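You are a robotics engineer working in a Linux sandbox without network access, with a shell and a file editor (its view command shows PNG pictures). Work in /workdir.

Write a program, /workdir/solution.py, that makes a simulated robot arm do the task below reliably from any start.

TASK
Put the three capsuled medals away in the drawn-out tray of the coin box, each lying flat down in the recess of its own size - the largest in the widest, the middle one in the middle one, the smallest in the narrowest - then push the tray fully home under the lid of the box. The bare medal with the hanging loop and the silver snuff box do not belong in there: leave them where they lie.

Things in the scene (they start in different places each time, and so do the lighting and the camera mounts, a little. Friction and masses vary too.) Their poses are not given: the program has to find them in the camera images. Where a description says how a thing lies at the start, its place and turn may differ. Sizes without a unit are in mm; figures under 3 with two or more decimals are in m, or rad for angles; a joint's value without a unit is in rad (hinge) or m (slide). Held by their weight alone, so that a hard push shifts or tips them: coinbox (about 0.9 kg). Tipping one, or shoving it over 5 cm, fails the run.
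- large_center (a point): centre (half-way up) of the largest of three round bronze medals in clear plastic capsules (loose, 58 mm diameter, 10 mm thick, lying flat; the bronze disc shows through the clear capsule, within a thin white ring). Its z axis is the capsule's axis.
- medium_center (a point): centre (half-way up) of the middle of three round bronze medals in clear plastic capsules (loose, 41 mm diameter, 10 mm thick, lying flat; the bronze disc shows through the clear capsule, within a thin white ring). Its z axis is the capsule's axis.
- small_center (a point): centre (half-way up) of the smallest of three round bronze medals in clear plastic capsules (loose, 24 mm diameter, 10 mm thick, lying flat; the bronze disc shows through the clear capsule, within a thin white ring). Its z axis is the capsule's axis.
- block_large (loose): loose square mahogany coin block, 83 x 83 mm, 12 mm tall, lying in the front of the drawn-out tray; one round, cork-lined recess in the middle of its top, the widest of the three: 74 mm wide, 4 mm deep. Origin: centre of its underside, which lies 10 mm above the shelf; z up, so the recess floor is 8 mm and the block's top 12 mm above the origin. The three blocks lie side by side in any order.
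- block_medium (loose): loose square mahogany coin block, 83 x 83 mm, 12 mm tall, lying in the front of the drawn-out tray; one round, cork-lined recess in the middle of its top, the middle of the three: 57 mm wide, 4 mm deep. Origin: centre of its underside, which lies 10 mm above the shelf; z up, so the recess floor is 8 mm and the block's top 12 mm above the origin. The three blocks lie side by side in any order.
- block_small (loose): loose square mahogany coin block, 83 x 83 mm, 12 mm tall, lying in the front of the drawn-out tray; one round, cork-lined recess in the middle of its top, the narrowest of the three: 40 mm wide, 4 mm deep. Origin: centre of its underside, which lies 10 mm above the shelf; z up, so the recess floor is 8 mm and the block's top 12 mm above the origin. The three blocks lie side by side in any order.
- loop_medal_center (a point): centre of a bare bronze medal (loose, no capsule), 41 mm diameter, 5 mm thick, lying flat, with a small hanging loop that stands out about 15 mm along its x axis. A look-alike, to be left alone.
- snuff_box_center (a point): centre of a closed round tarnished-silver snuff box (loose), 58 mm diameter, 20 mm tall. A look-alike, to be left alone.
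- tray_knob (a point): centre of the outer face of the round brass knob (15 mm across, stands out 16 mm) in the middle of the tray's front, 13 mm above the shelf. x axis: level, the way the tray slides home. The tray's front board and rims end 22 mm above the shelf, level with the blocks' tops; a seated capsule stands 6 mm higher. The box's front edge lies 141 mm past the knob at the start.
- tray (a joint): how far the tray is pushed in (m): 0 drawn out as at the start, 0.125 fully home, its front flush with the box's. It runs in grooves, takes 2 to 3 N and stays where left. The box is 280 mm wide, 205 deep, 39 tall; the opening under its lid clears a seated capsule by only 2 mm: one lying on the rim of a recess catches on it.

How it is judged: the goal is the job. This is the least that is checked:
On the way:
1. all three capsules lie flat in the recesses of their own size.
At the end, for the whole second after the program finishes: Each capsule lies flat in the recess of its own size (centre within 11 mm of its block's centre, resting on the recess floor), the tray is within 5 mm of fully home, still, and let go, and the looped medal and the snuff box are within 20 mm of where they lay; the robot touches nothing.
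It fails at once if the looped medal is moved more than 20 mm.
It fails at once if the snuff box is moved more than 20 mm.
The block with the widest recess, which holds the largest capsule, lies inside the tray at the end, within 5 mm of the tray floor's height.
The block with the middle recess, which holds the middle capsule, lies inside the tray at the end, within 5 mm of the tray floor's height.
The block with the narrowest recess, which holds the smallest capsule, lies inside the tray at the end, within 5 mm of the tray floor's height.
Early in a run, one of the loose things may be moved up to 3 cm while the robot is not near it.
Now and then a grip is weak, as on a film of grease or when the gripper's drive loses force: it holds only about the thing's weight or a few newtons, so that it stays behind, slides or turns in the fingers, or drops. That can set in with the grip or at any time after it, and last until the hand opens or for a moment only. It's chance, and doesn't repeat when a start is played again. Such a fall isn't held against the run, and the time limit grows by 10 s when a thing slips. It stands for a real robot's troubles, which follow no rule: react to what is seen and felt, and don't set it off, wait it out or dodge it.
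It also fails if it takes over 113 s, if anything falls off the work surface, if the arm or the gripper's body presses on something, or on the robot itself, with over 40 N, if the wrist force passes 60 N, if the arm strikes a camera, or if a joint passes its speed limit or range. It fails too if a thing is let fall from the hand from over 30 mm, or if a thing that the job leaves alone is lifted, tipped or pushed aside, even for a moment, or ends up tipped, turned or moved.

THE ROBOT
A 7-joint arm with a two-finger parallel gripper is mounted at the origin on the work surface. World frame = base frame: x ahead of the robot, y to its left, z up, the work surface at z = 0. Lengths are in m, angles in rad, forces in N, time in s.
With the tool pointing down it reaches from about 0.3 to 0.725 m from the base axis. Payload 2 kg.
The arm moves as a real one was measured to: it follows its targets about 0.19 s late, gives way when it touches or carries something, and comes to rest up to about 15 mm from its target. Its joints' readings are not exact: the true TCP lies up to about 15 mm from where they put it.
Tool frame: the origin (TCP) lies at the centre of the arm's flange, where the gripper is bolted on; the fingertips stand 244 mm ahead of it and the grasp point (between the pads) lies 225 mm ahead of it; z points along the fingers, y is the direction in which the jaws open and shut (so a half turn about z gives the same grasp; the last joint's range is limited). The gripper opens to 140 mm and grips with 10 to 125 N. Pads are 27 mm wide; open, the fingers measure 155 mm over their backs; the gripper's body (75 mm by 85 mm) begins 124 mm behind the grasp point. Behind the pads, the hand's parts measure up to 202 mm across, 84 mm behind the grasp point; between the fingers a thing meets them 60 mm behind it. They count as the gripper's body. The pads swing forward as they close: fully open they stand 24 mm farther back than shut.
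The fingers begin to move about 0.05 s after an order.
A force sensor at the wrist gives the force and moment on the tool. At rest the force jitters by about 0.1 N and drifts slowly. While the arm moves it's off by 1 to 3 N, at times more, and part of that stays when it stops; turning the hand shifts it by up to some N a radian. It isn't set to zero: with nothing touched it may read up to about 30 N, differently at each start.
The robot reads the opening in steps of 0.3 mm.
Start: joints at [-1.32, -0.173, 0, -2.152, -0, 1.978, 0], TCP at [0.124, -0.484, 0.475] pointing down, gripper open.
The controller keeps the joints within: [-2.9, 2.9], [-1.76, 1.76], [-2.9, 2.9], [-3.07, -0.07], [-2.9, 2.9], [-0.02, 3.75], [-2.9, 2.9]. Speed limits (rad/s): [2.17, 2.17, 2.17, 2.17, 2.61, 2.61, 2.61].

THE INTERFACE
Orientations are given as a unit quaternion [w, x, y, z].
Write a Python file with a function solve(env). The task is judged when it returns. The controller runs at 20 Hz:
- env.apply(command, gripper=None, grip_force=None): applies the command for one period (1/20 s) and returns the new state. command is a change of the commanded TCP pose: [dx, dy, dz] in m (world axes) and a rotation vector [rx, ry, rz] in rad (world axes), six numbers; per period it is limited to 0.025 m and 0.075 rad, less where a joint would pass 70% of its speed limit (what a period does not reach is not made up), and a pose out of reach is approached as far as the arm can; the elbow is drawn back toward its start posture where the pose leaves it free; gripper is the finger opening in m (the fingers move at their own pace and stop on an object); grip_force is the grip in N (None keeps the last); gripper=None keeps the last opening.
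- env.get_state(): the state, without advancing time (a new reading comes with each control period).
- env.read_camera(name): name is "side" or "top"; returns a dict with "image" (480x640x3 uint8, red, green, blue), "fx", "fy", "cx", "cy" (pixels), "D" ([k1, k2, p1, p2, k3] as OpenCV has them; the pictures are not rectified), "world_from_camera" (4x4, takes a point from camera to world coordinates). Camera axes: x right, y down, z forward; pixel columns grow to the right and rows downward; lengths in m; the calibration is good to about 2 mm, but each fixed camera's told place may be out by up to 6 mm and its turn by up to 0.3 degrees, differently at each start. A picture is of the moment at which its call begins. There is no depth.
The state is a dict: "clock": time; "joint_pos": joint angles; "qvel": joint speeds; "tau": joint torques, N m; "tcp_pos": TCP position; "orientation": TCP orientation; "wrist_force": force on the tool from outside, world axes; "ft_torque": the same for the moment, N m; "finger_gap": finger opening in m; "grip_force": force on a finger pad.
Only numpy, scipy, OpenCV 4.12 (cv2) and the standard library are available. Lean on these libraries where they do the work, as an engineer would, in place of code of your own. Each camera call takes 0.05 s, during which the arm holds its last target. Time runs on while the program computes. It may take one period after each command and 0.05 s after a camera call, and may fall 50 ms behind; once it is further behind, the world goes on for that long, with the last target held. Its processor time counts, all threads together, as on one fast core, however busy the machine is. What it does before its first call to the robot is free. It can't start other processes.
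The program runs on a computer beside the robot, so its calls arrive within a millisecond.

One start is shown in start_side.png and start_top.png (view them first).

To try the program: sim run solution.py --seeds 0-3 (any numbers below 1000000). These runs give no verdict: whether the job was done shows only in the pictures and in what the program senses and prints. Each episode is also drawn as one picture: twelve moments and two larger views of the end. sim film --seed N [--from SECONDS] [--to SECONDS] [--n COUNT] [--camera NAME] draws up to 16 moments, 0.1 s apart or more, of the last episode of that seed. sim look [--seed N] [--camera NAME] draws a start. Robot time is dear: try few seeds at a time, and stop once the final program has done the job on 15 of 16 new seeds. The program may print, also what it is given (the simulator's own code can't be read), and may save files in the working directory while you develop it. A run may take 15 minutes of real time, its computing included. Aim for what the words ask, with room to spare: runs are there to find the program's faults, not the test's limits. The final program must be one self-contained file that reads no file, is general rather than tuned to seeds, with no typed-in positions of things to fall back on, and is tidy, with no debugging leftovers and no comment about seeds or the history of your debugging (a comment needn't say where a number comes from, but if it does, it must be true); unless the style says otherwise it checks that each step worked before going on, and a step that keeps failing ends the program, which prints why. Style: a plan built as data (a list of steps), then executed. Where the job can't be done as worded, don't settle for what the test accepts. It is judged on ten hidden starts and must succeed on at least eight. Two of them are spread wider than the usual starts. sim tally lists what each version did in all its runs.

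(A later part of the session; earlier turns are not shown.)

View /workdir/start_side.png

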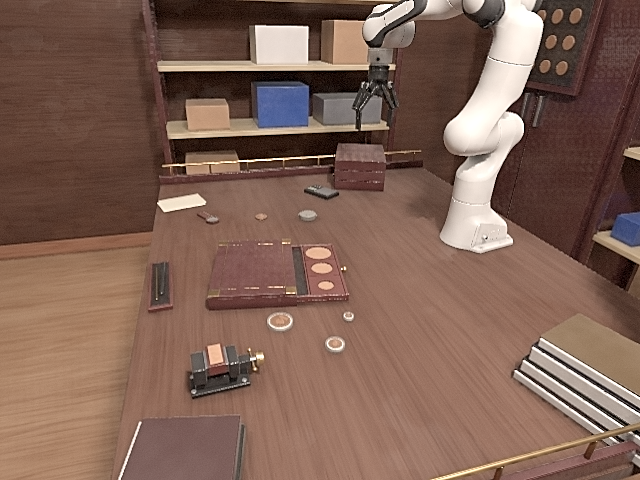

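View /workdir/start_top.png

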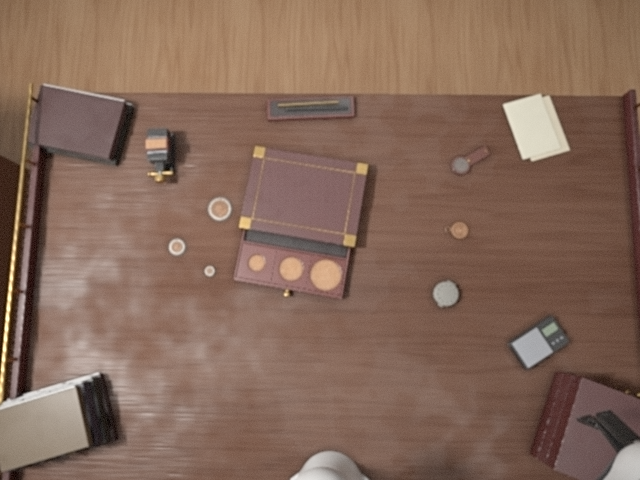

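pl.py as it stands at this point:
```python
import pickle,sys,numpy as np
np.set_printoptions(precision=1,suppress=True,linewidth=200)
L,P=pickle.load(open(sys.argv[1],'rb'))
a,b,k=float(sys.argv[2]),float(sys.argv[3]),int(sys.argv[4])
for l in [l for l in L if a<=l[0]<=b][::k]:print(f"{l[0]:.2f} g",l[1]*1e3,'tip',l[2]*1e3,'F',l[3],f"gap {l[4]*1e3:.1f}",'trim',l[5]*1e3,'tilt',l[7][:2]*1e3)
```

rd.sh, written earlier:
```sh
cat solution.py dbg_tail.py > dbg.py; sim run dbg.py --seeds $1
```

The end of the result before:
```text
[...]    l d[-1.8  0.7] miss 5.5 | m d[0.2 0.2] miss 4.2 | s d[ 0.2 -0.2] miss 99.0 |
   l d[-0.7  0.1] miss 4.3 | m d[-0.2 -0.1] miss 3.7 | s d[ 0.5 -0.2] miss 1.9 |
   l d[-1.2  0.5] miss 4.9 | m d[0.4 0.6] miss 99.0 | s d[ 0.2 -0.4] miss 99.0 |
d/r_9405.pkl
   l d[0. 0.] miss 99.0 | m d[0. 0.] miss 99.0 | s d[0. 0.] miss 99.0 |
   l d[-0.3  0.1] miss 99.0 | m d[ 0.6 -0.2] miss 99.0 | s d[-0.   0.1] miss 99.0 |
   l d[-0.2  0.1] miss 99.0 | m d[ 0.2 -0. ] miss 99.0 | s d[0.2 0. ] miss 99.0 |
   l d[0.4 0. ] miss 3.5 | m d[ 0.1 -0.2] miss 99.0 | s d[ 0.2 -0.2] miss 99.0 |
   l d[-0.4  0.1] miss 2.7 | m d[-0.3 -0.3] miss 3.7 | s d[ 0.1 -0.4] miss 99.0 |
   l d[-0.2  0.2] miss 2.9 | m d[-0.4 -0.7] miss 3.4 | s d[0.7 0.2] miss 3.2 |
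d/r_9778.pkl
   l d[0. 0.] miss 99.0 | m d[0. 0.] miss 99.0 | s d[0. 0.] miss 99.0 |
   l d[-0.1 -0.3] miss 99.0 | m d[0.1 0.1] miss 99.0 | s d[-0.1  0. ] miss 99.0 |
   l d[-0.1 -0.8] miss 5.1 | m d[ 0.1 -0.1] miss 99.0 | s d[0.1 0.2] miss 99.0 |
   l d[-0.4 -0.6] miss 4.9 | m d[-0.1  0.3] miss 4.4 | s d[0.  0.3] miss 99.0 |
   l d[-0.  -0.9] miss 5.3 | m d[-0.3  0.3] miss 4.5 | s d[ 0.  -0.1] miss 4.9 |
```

```bash
cd /workdir; bash rd.sh 42,167,176,74 2>&1 | grep -v "creep felt False"
```

```text
seed 42: ran (58.89 s, 0.89 s of it while the program computed)
  peaks (forces smoothed over 0.04 s; joint_speed as a share of its limit): {'wrist_N': 7.75, 'joint_speed': 0.55}
  printed:
      0.0 __init__ out 125.5 box [726.7 -81.9] l:[667.7 267.1] m:[ 614.6 -363.5] s:[ 509.5 -279.8]
      5.8 creep felt True z 2.2 vs -30.0 trim [-2.1  1.5 -3.4] xyerr [ 0.1 -1.5]
      7.9 __init__ out 125.6 box [726.8 -81.9] l:[667.7 267.2] m:[ 588.  -355.6] s:[ 509.5 -279.8]
      7.9 choose_grasps large jaws [-157.5 -247.5] open 110
     12.6 creep felt True z -8.9 vs -31.1 trim [ 4.5  6.6 -7.4] xyerr [1.7 0.2]
     14.2 pick gap 55.3 overhang 3.5 err [1.8 0.8 2.6]
     21.7 __init__ out 125.6 box [726.8 -81.9] l:[-4.7  3. ] m:[ 588.  -355.5] s:[ 509.5 -279.9]
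     21.7 learn off [-2.4  3.8] resid [0.1 0.1] handerr [-6.4  2.2]
     21.7 choose_grasps medium jaws [-225.  -217.5] open 87
     26.3 creep felt True z -3.2 vs -25.4 trim [ 4.3 -6.9 -4.5] xyerr [-0.7  1. ]
     27.2 pick gap 38.6 overhang 1.1 err [ 4.9 -3.5  0.8]
     33.7 __init__ out 125.7 box [726.8 -81.9] l:[-4.9  3. ] m:[-1.6 -2.6] s:[ 509.5 -279.9]
     33.7 learn off [-1.4  4.1] resid [ 0.2  0.3 -0.3  0.6] handerr [-3.5  0.8]
     33.7 choose_grasps small jaws [-217.5 -217.5] open 58
     38.3 creep felt True z 0.3 vs -20.6 trim [ 5.7 -2.8 -3.8] xyerr [ 1.7 -0.5]
     39.1 pick gap 21.2 overhang 1.5 err [ 5.4 -1.9  1.3]
     46.0 __init__ out 125.6 box [726.8 -81.9] l:[-5.   3.1] m:[-1.6 -2.7] s:[ 3.7 -1.4]
     46.0 learn off [-2.1  3.8] resid [ 0.2  0.3 -0.4  0.5  0.1  0.2] handerr [-3.1  2.6]
     57.4 __init__ out -0.5 box [730.4 -81.9] 
    The three capsules are seated and the tray is home.
    key 24501
seed 167: ran (54.68 s, 0.93 s of it while the program computed)
  peaks (forces smoothed over 0.04 s; joint_speed as a share of its limit): {'wrist_N': 9.28, 'joint_speed': 0.48}
  printed:
      0.0 __init__ out 124.8 box [711.7  99.2] l:[ 514.3 -179.8] m:[590.4 261.7] s:[ 504.8 -390. ]
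      4.9 creep felt True z 2.0 vs -30.0 trim [-0.5 -1.2 -3.4] xyerr [ 0.2 -0.1]
      6.7 __init__ out 125.5 box [711.7  99.2] l:[ 514.1 -179.9] m:[590.4 261.6] s:[ 515.8 -380.1]
      6.7 choose_grasps large jaws [-142.5  -60. ] open 110
     11.2 creep felt True z -9.9 vs -31.3 trim [ 3.8 -4.8 -2.5] xyerr [ 1.9 -0.8]
     12.5 pick gap 55.3 overhang 2.9 err [ 1.8 -1.1  2.6]
     19.4 __init__ out 125.5 box [711.7  99.2] l:[0.7 1.8] m:[590.4 261.6] s:[ 515.7 -380.1]
     19.4 learn off [-1.9  1.2] resid [-0.1 -0.1] handerr [0.1 2.4]
     19.4 choose_grasps medium jaws [-157.5 -195. ] open 87
     23.6 creep felt True z -3.9 vs -25.6 trim [ 5.3  5.  -2.7] xyerr [ 1.8 -0.5]
     24.7 pick gap 38.2 overhang 3.9 err [4.5 2.2 3. ]
     30.2 __init__ out 125.5 box [711.7  99.2] l:[1.  1.6] m:[-2.5  1. ] s:[ 515.8 -380.2]
     30.2 learn off [-3.  1.] resid [-0.  -0.1  0.2 -0.4] handerr [-2.9  2.1]
     30.2 choose_grasps small jaws [-150. -120.] open 70
     35.2 creep felt True z -1.0 vs -22.5 trim [ 3.1 -7.1 -2.2] xyerr [ 0.8 -0.7]
     36.0 pick gap 21.2 overhang 1.2 err [ 5.4 -4.5  1.2]
     42.8 __init__ out 125.5 box [711.7  99.2] l:[1.  1.9] m:[-1.9  0.4] s:[ 0.7 -0.5]
     42.8 learn off [-2.3  2.2] resid [ 0.2 -0.5  0.4 -0.3 -0.4  0.3] handerr [-4.9  4.1]
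     53.2 __init__ out 0.1 box [715.  101.6] 
    The three capsules are seated and the tray is home.
    key 73544
seed 176: ran (69.89 s, 1.19 s of it while the program computed)
  peaks (forces smoothed over 0.04 s; joint_speed as a share of its limit): {'wrist_N': 7.89, 'joint_speed': 0.59}
  printed:
      0.0 __init__ out 125.1 box [749.5 -84.1] l:[ 339.4 -261.2] m:[544.9 428.5] s:[621.  239.7]
      4.9 creep felt True z 2.5 vs -30.0 trim [-0.7  1.1 -3.5] xyerr [-0.5 -1. ]
      7.4 __init__ out 125.2 box [749.5 -84.1] l:[ 339.4 -261.2] m:[533.8 443.4] s:[621.  239.7]
      7.4 choose_grasps large jaws [-127.5 -217.5] open 110
     11.8 creep felt True z -11.0 vs -30.9 trim [-0.5 -0.1 -2.7] xyerr [-0.6  0.2]
     13.1 pick gap 55.3 overhang 3.6 err [ 1.6 -0.9  3.5]
     19.4 __init__ out 125.2 box [749.5 -84.1] l:[-4.1 -0.2] m:[533.8 443.4] s:[621.  239.8]
     19.4 learn off [-3.   3.6] resid [ 0.1 -0.1] handerr [-6.  -0.1]
     19.4 choose_grasps medium jaws [-82.5 -75. ] open 93
     24.9 creep felt True z -5.7 vs -26.5 trim [ 1.8  7.8 -6.7] xyerr [1.1 1. ]
     26.3 pick gap 38.2 overhang 3.7 err [2.8 2.3 2.5]
     34.0 __init__ out 125.1 box [749.5 -84.1] l:[-4.5  0.1] m:[6.7 2.2] s:[621.  239.8]
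     34.0 learn off [-2.7  4.3] resid [-0.2  0.4 -0.1  0.7] handerr [1.2 5.5]
     34.0 choose_grasps medium jaws [-67.5 -67.5] open 63
     38.6 pick gap 37.9 overhang 6.0 err [ 2.5 -0.5 -1.9]
     44.1 __init__ out 125.1 box [749.5 -84.1] l:[-4.2 -0.3] m:[ 0.6 -0.2] s:[621.  239.7]
     44.1 learn off [-2.7  4.2] resid [-0.2  0.4 -0.2  0.7  0.1  1.1] handerr [-3.6  3.7]
     44.1 choose_grasps small jaws [-90. -90.] open 64
     49.1 creep felt True z -0.7 vs -21.2 trim [ 3.6  5.7 -6.7] xyerr [2.  1.1]
     50.2 pick gap 21.2 overhang 3.4 err [5.1 2.1 3.2]
     57.6 __init__ out 125.2 box [749.5 -84.1] l:[-4.2  0. ] m:[ 0.7 -0.1] s:[2.9 0.8]
     57.6 learn off [-1.4  5. ] resid [-0.2  0.5 -0.1  0.1  0.2  1.2 -0.2  1. ] handerr [-2.5  5.2]
     68.4 __init__ out 0.4 box [751.4 -82.3] 
    The three capsules are seated and the tray is home.
    key 24190
seed 74: ran (62.68 s, 0.93 s of it while the program computed)
  peaks (forces smoothed over 0.04 s; joint_speed as a share of its limit): {'wrist_N': 8.49, 'joint_speed': 0.71}
  printed:
      0.0 __init__ out 125.6 box [658.3  -2.8] l:[495.  253.9] m:[426.9 322.1] s:[ 526.1 -339. ]
      4.2 creep felt True z 2.0 vs -30.0 trim [-2.9 -1.7 -2.6] xyerr [ 0.4 -0.4]
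      6.6 __init__ out 125.7 box [658.2  -2.8] l:[466.2 256.9] m:[427.  322.1] s:[ 526.  -338.9]
      6.6 choose_grasps large jaws [-195.  -112.5] open 110
     10.8 creep felt True z -9.7 vs -31.3 trim [ 5.8  8.  -1.2] xyerr [ 1.9 -0.1]
     12.1 pick gap 55.3 overhang 3.4 err [1.9 0.3 2.6]
     18.7 __init__ out 125.7 box [658.2  -2.8] l:[-15.2   1.6] m:[427.  322.1] s:[ 526.  -339.1]
     18.7 learn off [-9.  -1.5] resid [-0.  -0.4] handerr [-17.3   1.9]
     18.7 choose_grasps large jaws [-120. -120.] open 80
     22.5 pick gap 55.3 overhang 6.6 err [-0.4 -0.1 -1.8]
     26.8 __init__ out 125.6 box [658.2  -2.8] l:[-1. -0.] m:[426.9 322.1] s:[ 526.  -338.9]
     26.8 learn off [-8.9 -1.4] resid [ 0.1 -0.4 -0.1 -0.2] handerr [-8.8 -1.3]
     26.8 choose_grasps medium jaws [-180.  -142.5] open 87
     31.4 creep felt True z -4.1 vs -25.6 trim [ 6.2  8.6 -2.4] xyerr [ 1.1 -0.2]
     32.5 pick gap 38.2 overhang 3.6 err [5.  1.8 3.4]
     38.4 __init__ out 125.6 box [658.2  -2.8] l:[-1. -0.] m:[-2.  -0.1] s:[ 526.1 -338.9]
     38.4 learn off [-9.7 -2.2] resid [ 0.   0.2 -0.3 -0.2  0.5 -0.3] handerr [-10.1  -2.6]
     38.4 choose_grasps small jaws [-172.5 -217.5] open 64
     43.1 creep felt True z -0.6 vs -21.6 trim [ 4.9 -2.1 -1.9] xyerr [ 1.5 -0.5]
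     43.9 pick gap 21.2 overhang 1.8 err [ 5.3 -4.1  1.2]
     50.3 __init__ out 125.3 box [658.2  -2.8] l:[-1.  0.] m:[-2.1 -0. ] s:[-1.1  2.1]
     50.3 learn off [-10.3  -2.5] resid [ 0.2  0.2 -0.2 -0.3  0.4 -0.4  0.2 -0.3] handerr [-8.2  0.8]
     61.2 __init__ out 1.1 box [663.4  -0.2] 
    The three capsules are seated and the tray is home.
    key 27321
seed 42 drawn, picture: /workdir/pics/film_16_42.png
seed 74 drawn, picture: /workdir/pics/film_16_74.png
seed 167 drawn, picture: /workdir/pics/film_16_167.png
seed 176 drawn, picture: /workdir/pics/film_16_176.png
4 run
```

```bash
cd /workdir; python3 - <<'E'
import pickle,numpy as np,cv2
np.set_printoptions(precision=2,suppress=True)
L,P=pickle.load(open('d/r_27321.pkl','rb'))
q=np.array([l[8] for l in L]);t=np.array([l[0] for l in L]);v=np.abs(np.diff(q,axis=0))/np.diff(t)[:,None]/[2.17,2.17,2.17,2.17,2.61,2.61,2.61]
for i in np.where(v.max(1)>.55)[0]:print(t[i],v[i],q[i],L[i][1])
print('q range',q.min(0),q.max(0))
E
python3 pl.py d/r_27321.pkl 54 60 4; sim film --seed 74 --from 42 --to 60 --n 12 --camera side
```

View /workdir/pics/film_16_74.png

```text
7.5917 [0.1  0.37 0.24 0.32 0.04 0.07 0.56] [-0.32 -0.51  0.48 -2.83  0.28  2.39  0.87] [0.41 0.07 0.07]
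7.6417 [0.09 0.39 0.23 0.33 0.08 0.06 0.59] [-0.33 -0.47  0.5  -2.8   0.28  2.39  0.95] [0.41 0.09 0.07]
7.6917 [0.07 0.39 0.21 0.33 0.11 0.04 0.61] [-0.34 -0.43  0.53 -2.76  0.27  2.4   1.02] [0.42 0.1  0.07]
7.7417 [0.04 0.38 0.19 0.31 0.12 0.03 0.64] [-0.35 -0.38  0.55 -2.73  0.26  2.41  1.1 ] [0.43 0.11 0.07]
7.7917 [0.01 0.36 0.18 0.3  0.13 0.02 0.66] [-0.36 -0.34  0.57 -2.69  0.24  2.41  1.19] [0.43 0.13 0.07]
7.8417 [0.   0.33 0.19 0.28 0.13 0.01 0.67] [-0.36 -0.3   0.59 -2.66  0.22  2.41  1.27] [0.43 0.14 0.07]
7.8917 [0.   0.31 0.21 0.26 0.13 0.   0.68] [-0.36 -0.27  0.61 -2.63  0.21  2.42  1.36] [0.44 0.16 0.07]
7.9417 [0.   0.28 0.23 0.25 0.15 0.   0.7 ] [-0.36 -0.23  0.64 -2.6   0.19  2.42  1.45] [0.44 0.17 0.07]
7.9917 [0.   0.27 0.23 0.24 0.16 0.   0.7 ] [-0.36 -0.2   0.66 -2.57  0.17  2.42  1.54] [0.44 0.18 0.07]
8.0417 [0.   0.25 0.23 0.23 0.18 0.   0.71] [-0.36 -0.17  0.69 -2.55  0.15  2.42  1.63] [0.45 0.2  0.07]
8.0917 [0.   0.25 0.22 0.23 0.2  0.   0.71] [-0.36 -0.15  0.71 -2.52  0.13  2.42  1.72] [0.45 0.21 0.07]
8.1417 [0.   0.25 0.2  0.23 0.22 0.   0.7 ] [-0.36 -0.12  0.73 -2.5   0.1   2.42  1.82] [0.46 0.23 0.07]
8.1917 [0.03 0.26 0.17 0.23 0.24 0.   0.69] [-0.36 -0.09  0.76 -2.47  0.07  2.42  1.91] [0.46 0.24 0.07]
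8.2417 [0.08 0.26 0.1  0.23 0.23 0.   0.66] [-0.35 -0.06  0.77 -2.45  0.04  2.42  2.  ] [0.46 0.25 0.07]
8.2917 [0.14 0.25 0.02 0.22 0.21 0.   0.59] [-0.34 -0.04  0.79 -2.42  0.01  2.42  2.08] [0.46 0.25 0.07]
13.3417 [0.13 0.05 0.12 0.07 0.02 0.   0.56] [ 0.32  0.11  0.09 -2.31 -0.03  2.42  2.04] [0.48 0.16 0.06]
13.3917 [0.14 0.06 0.12 0.07 0.01 0.   0.57] [ 0.31  0.1   0.08 -2.32 -0.03  2.42  1.97] [0.48 0.14 0.06]
13.4417 [0.14 0.07 0.11 0.08 0.01 0.   0.58] [ 0.29  0.09  0.06 -2.33 -0.03  2.42  1.89] [0.48 0.13 0.06]
13.4917 [0.14 0.07 0.11 0.08 0.01 0.   0.58] [ 0.28  0.09  0.05 -2.34 -0.03  2.42  1.82] [0.48 0.12 0.06]
13.5417 [0.13 0.07 0.11 0.08 0.01 0.   0.58] [ 0.26  0.08  0.04 -2.34 -0.03  2.42  1.74] [0.48 0.1  0.06]
13.5917 [0.13 0.07 0.11 0.08 0.01 0.   0.58] [ 0.25  0.07  0.03 -2.35 -0.03  2.42  1.67] [0.48 0.09 0.06]
13.6417 [0.12 0.07 0.11 0.08 0.   0.   0.58] [ 0.24  0.07  0.01 -2.36 -0.02  2.42  1.59] [0.48 0.08 0.06]
13.6917 [0.12 0.06 0.11 0.07 0.   0.   0.58] [ 0.22  0.06  0.   -2.37 -0.02  2.42  1.52] [0.49 0.07 0.06]
13.7417 [0.12 0.06 0.11 0.06 0.   0.   0.57] [ 0.21  0.05 -0.01 -2.38 -0.02  2.42  1.44] [0.49 0.05 0.06]
13.7917 [0.12 0.05 0.11 0.05 0.   0.   0.58] [ 0.2   0.05 -0.02 -2.38 -0.02  2.42  1.37] [0.49 0.04 0.06]
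13.8417 [0.12 0.04 0.11 0.04 0.   0.   0.58] [ 0.18  0.04 -0.03 -2.39 -0.02  2.42  1.29] [0.49 0.03 0.06]
13.8917 [0.12 0.03 0.11 0.03 0.   0.   0.58] [ 0.17  0.04 -0.05 -2.39 -0.02  2.42  1.22] [0.49 0.02 0.06]
13.9417 [0.13 0.02 0.11 0.02 0.   0.   0.58] [ 0.16  0.03 -0.06 -2.4  -0.02  2.42  1.14] [0.49 0.   0.06]
13.9917 [0.13 0.02 0.11 0.01 0.   0.   0.58] [ 0.14  0.03 -0.07 -2.4  -0.02  2.42  1.06] [ 0.49 -0.01  0.06]
14.0417 [0.13 0.01 0.11 0.   0.   0.   0.58] [ 0.13  0.03 -0.08 -2.4  -0.02  2.42  0.99] [ 0.49 -0.02  0.06]
14.0917 [0.13 0.   0.11 0.   0.   0.01 0.58] [ 0.11  0.03 -0.09 -2.4  -0.02  2.42  0.91] [ 0.49 -0.04  0.06]
14.1417 [0.14 0.   0.1  0.   0.   0.01 0.58] [ 0.1   0.03 -0.11 -2.4  -0.02  2.42  0.84] [ 0.49 -0.05  0.06]
14.1917 [0.14 0.   0.1  0.   0.   0.01 0.58] [ 0.08  0.03 -0.12 -2.4  -0.02  2.42  0.76] [ 0.49 -0.06  0.06]
14.2417 [0.14 0.   0.1  0.   0.01 0.01 0.58] [ 0.07  0.03 -0.13 -2.4  -0.02  2.42  0.68] [ 0.49 -0.07  0.06]
14.2917 [0.14 0.   0.09 0.   0.01 0.   0.58] [ 0.05  0.03 -0.14 -2.4  -0.02  2.42  0.61] [ 0.49 -0.09  0.06]
14.3417 [0.14 0.   0.09 0.01 0.01 0.   0.56] [ 0.04  0.03 -0.15 -2.4  -0.02  2.42  0.53] [ 0.49 -0.1   0.06]
28.1583 [0.09 0.27 0.16 0.24 0.02 0.   0.57] [-0.07 -0.24  0.34 -2.62  0.11  2.42  1.15] [0.42 0.18 0.07]
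28.2083 [0.11 0.24 0.16 0.22 0.04 0.   0.58] [-0.06 -0.21  0.36 -2.6   0.1   2.42  1.22] [0.42 0.19 0.07]
28.2583 [0.13 0.22 0.15 0.21 0.05 0.   0.6 ] [-0.05 -0.18  0.38 -2.58  0.1   2.42  1.3 ] [0.42 0.21 0.07]
28.3083 [0.14 0.2  0.14 0.2  0.07 0.   0.61] [-0.03 -0.16  0.39 -2.55  0.09  2.42  1.38] [0.42 0.22 0.07]
28.3583 [0.15 0.2  0.13 0.2  0.08 0.   0.61] [-0.02 -0.13  0.41 -2.53  0.08  2.42  1.46] [0.42 0.24 0.07]
28.4083 [0.16 0.19 0.11 0.21 0.1  0.   0.62] [-0.   -0.11  0.42 -2.51  0.07  2.42  1.54] [0.42 0.25 0.07]
28.4583 [0.17 0.2  0.09 0.21 0.11 0.   0.61] [ 0.01 -0.09  0.44 -2.49  0.06  2.42  1.62] [0.43 0.27 0.07]
28.5083 [0.18 0.2  0.07 0.22 0.12 0.   0.61] [ 0.03 -0.07  0.45 -2.46  0.05  2.42  1.7 ] [0.43 0.28 0.07]
28.5583 [0.19 0.21 0.05 0.23 0.12 0.   0.6 ] [ 0.05 -0.05  0.45 -2.44  0.03  2.42  1.78] [0.43 0.29 0.07]
28.6083 [0.19 0.22 0.03 0.24 0.12 0.   0.58] [ 0.07 -0.03  0.46 -2.41  0.01  2.42  1.85] [0.43 0.31 0.07]
q range [-1.32 -0.65 -0.35 -2.96 -0.14  1.98 -0.21] [ 0.55  0.49  0.79 -1.86  0.29  2.64  2.41]
54.03 g [410.1 -38.9   3.1] tip [409.1 -38.7  18.1] F [  0.1  -0.5 -11.1] gap 49.9 trim [-1.6  6.3  4.9] tilt [  2.1 -10.7]
54.23 g [410.1 -38.9  -0.5] tip [408.7 -38.9  10.1] F [ -0.1  -1.2 -11.1] gap 49.9 trim [-0.9  6.2  4.9] tilt [ -0.4 -11.2]
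54.43 g [410.1 -38.9   7.3] tip [409.1 -38.8   6.6] F [  0.2  -1.2 -11.2] gap 49.9 trim [-0.3  6.3 -2. ] tilt [ -0.1 -10.7]
54.63 g [411.6 -38.6   7.3] tip [408.9 -38.9   5.4] F [ -0.1  -0.7 -11.2] gap 49.9 trim [-0.   6.3 -1.1] tilt [ -0.9 -11.2]
54.83 g [415.4 -38.1   7.3] tip [409.5 -38.5   5.8] F [ -0.1  -1.1 -11.3] gap 49.9 trim [ 0.5  6.3 -0.1] tilt [  0.1 -11. ]
55.03 g [421.6 -37.1   7.3] tip [414.2 -37.6   8.2] F [  0.2  -0.8 -11. ] gap 49.9 trim [1.3 6.3 0.3] tilt [  7.1 -10.3]
55.23 g [430.3 -35.8   7.3] tip [422.  -36.5  10.2] F [  0.2  -0.9 -11.3] gap 49.9 trim [ 1.9  6.2 -0.7] tilt [ 14.4 -10. ]
55.43 g [440.1 -34.4   7.3] tip [430.9 -35.4   9.6] F [ -0.3  -1.2 -10.7] gap 49.9 trim [ 2.3  6.1 -2.4] tilt [ 16.9 -10.3]
55.63 g [450.  -32.9   7.3] tip [439.1 -34.3   7.5] F [ -1.8  -0.1 -10.1] gap 49.9 trim [ 3.1  6.1 -3.1] tilt [ 16.7 -10.7]
55.83 g [459.9 -31.4   7.3] tip [450.8 -33.    7.2] F [-2.5 -0.6 -9.4] gap 49.9 trim [ 3.9  6.2 -3.1] tilt [ 22.1 -11.4]
56.03 g [469.8 -30.    7.3] tip [462.7 -31.5   7. ] F [-1.3 -0.1 -9.5] gap 49.9 trim [ 4.2  6.4 -3. ] tilt [ 26.  -12.1]
56.23 g [479.7 -28.5   7.3] tip [472.8 -30.1   7.1] F [-0.7 -0.6 -9.4] gap 49.9 trim [ 4.   6.5 -2.9] tilt [ 25.8 -12.4]
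56.43 g [489.6 -27.    7.3] tip [482.4 -28.8   7.1] F [-1.6 -0.1 -9.8] gap 49.9 trim [ 3.9  6.6 -2.8] tilt [ 25.3 -12.7]
56.63 g [499.5 -25.5   7.3] tip [491.9 -27.6   7.2] F [ -0.9  -0.9 -10.1] gap 49.9 trim [ 3.9  6.9 -2.7] tilt [ 24.8 -12.9]
56.83 g [509.4 -24.1   7.3] tip [501.6 -26.3   7.2] F [ -1.4  -0.7 -10.1] gap 49.9 trim [ 4.   7.2 -2.6] tilt [ 24.5 -13.1]
57.03 g [519.3 -22.6   7.3] tip [511.4 -25.    7.3] F [ -1.7  -1.  -10.1] gap 49.9 trim [ 4.1  7.5 -2.6] tilt [ 24.2 -13.3]
57.23 g [529.2 -21.1   7.3] tip [521.3 -23.7   7.3] F [ -1.9  -1.  -10.5] gap 49.9 trim [ 4.2  7.9 -2.6] tilt [ 24.1 -13.5]
57.43 g [537.  -19.9   7.3] tip [531.2 -22.4   7.3] F [-1.5 -0.7 -9.3] gap 49.9 trim [ 4.3  8.3 -2.6] tilt [ 24.  -13.7]
57.63 g [541.3 -19.3   7.3] tip [539.8 -21.2   7.3] F [ -1.5  -1.4 -10.2] gap 49.9 trim [ 4.3  8.8 -2.7] tilt [ 25.  -13.8]
57.83 g [544.8 -18.8   7.3] tip [545.1 -20.4   7.2] F [-1.2 -1.4 -9.7] gap 49.9 trim [ 3.7  9.2 -2.7] tilt [ 25.7 -13.5]
58.03 g [548.4 -18.2   7.3] tip [547.9 -19.8   6.8] F [ -0.9  -1.4 -10.5] gap 49.9 trim [ 2.9  9.5 -2.6] tilt [ 25.2 -13.1]
58.23 g [551.9 -17.7   7.3] tip [550.6 -19.3   6.8] F [ -2.   -1.6 -10.6] gap 49.9 trim [ 2.4  9.9 -2.3] tilt [ 24.9 -12.6]
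58.43 g [555.5 -17.2   7.3] tip [553.3 -18.9   6.8] F [-2.1 -1.9 -9.1] gap 49.9 trim [ 2.1 10.2 -2. ] tilt [ 24.2 -12.3]
58.63 g [559.1 -16.6   7.3] tip [553.5 -18.8   6.9] F [-3.1 -1.9 -9.7] gap 49.9 trim [ 2.3 10.6 -1.7] tilt [ 17.6 -11.8]
58.83 g [562.6 -16.1   7.3] tip [555.9 -17.4   7. ] F [ -2.4  -2.  -10.3] gap 49.9 trim [ 3.3 11.  -1.6] tilt [ 16.  -11.1]
59.03 g [553.5 -17.7   6.9] tip [558.2 -16.    6.7] F [ -1.2  -1.2 -10.9] gap 49.9 trim [ 3.3 11.  -1.6] tilt [ 15.9 -10.5]
59.23 g [534.6 -20.1  13.3] tip [557.7 -16.    6.4] F [  0.5  -0.4 -11.3] gap 49.9 trim [ 3.3 11.  -1.6] tilt [15.  -9.9]
59.43 g [532.2 -20.4  14.8] tip [548.4 -16.3   5.5] F [ -0.1  -0.6 -12.6] gap 49.9 trim [ 3.3 11.   5.4] tilt [ 6.6 -8.8]
59.63 g [532.2 -20.4  39.6] tip [542.8 -16.4  14.4] F [  0.4   0.1 -12.1] gap 49.9 trim [ 3.3 11.   5.4] tilt [-0.  -7.3]
59.83 g [532.2 -20.4  64.3] tip [539.6 -15.7  37.5] F [  0.   -0.6 -11.6] gap 49.9 trim [ 3.3 11.   5.4] tilt [-3.9 -5.2]
picture: /workdir/pics/part_0_74.png
```

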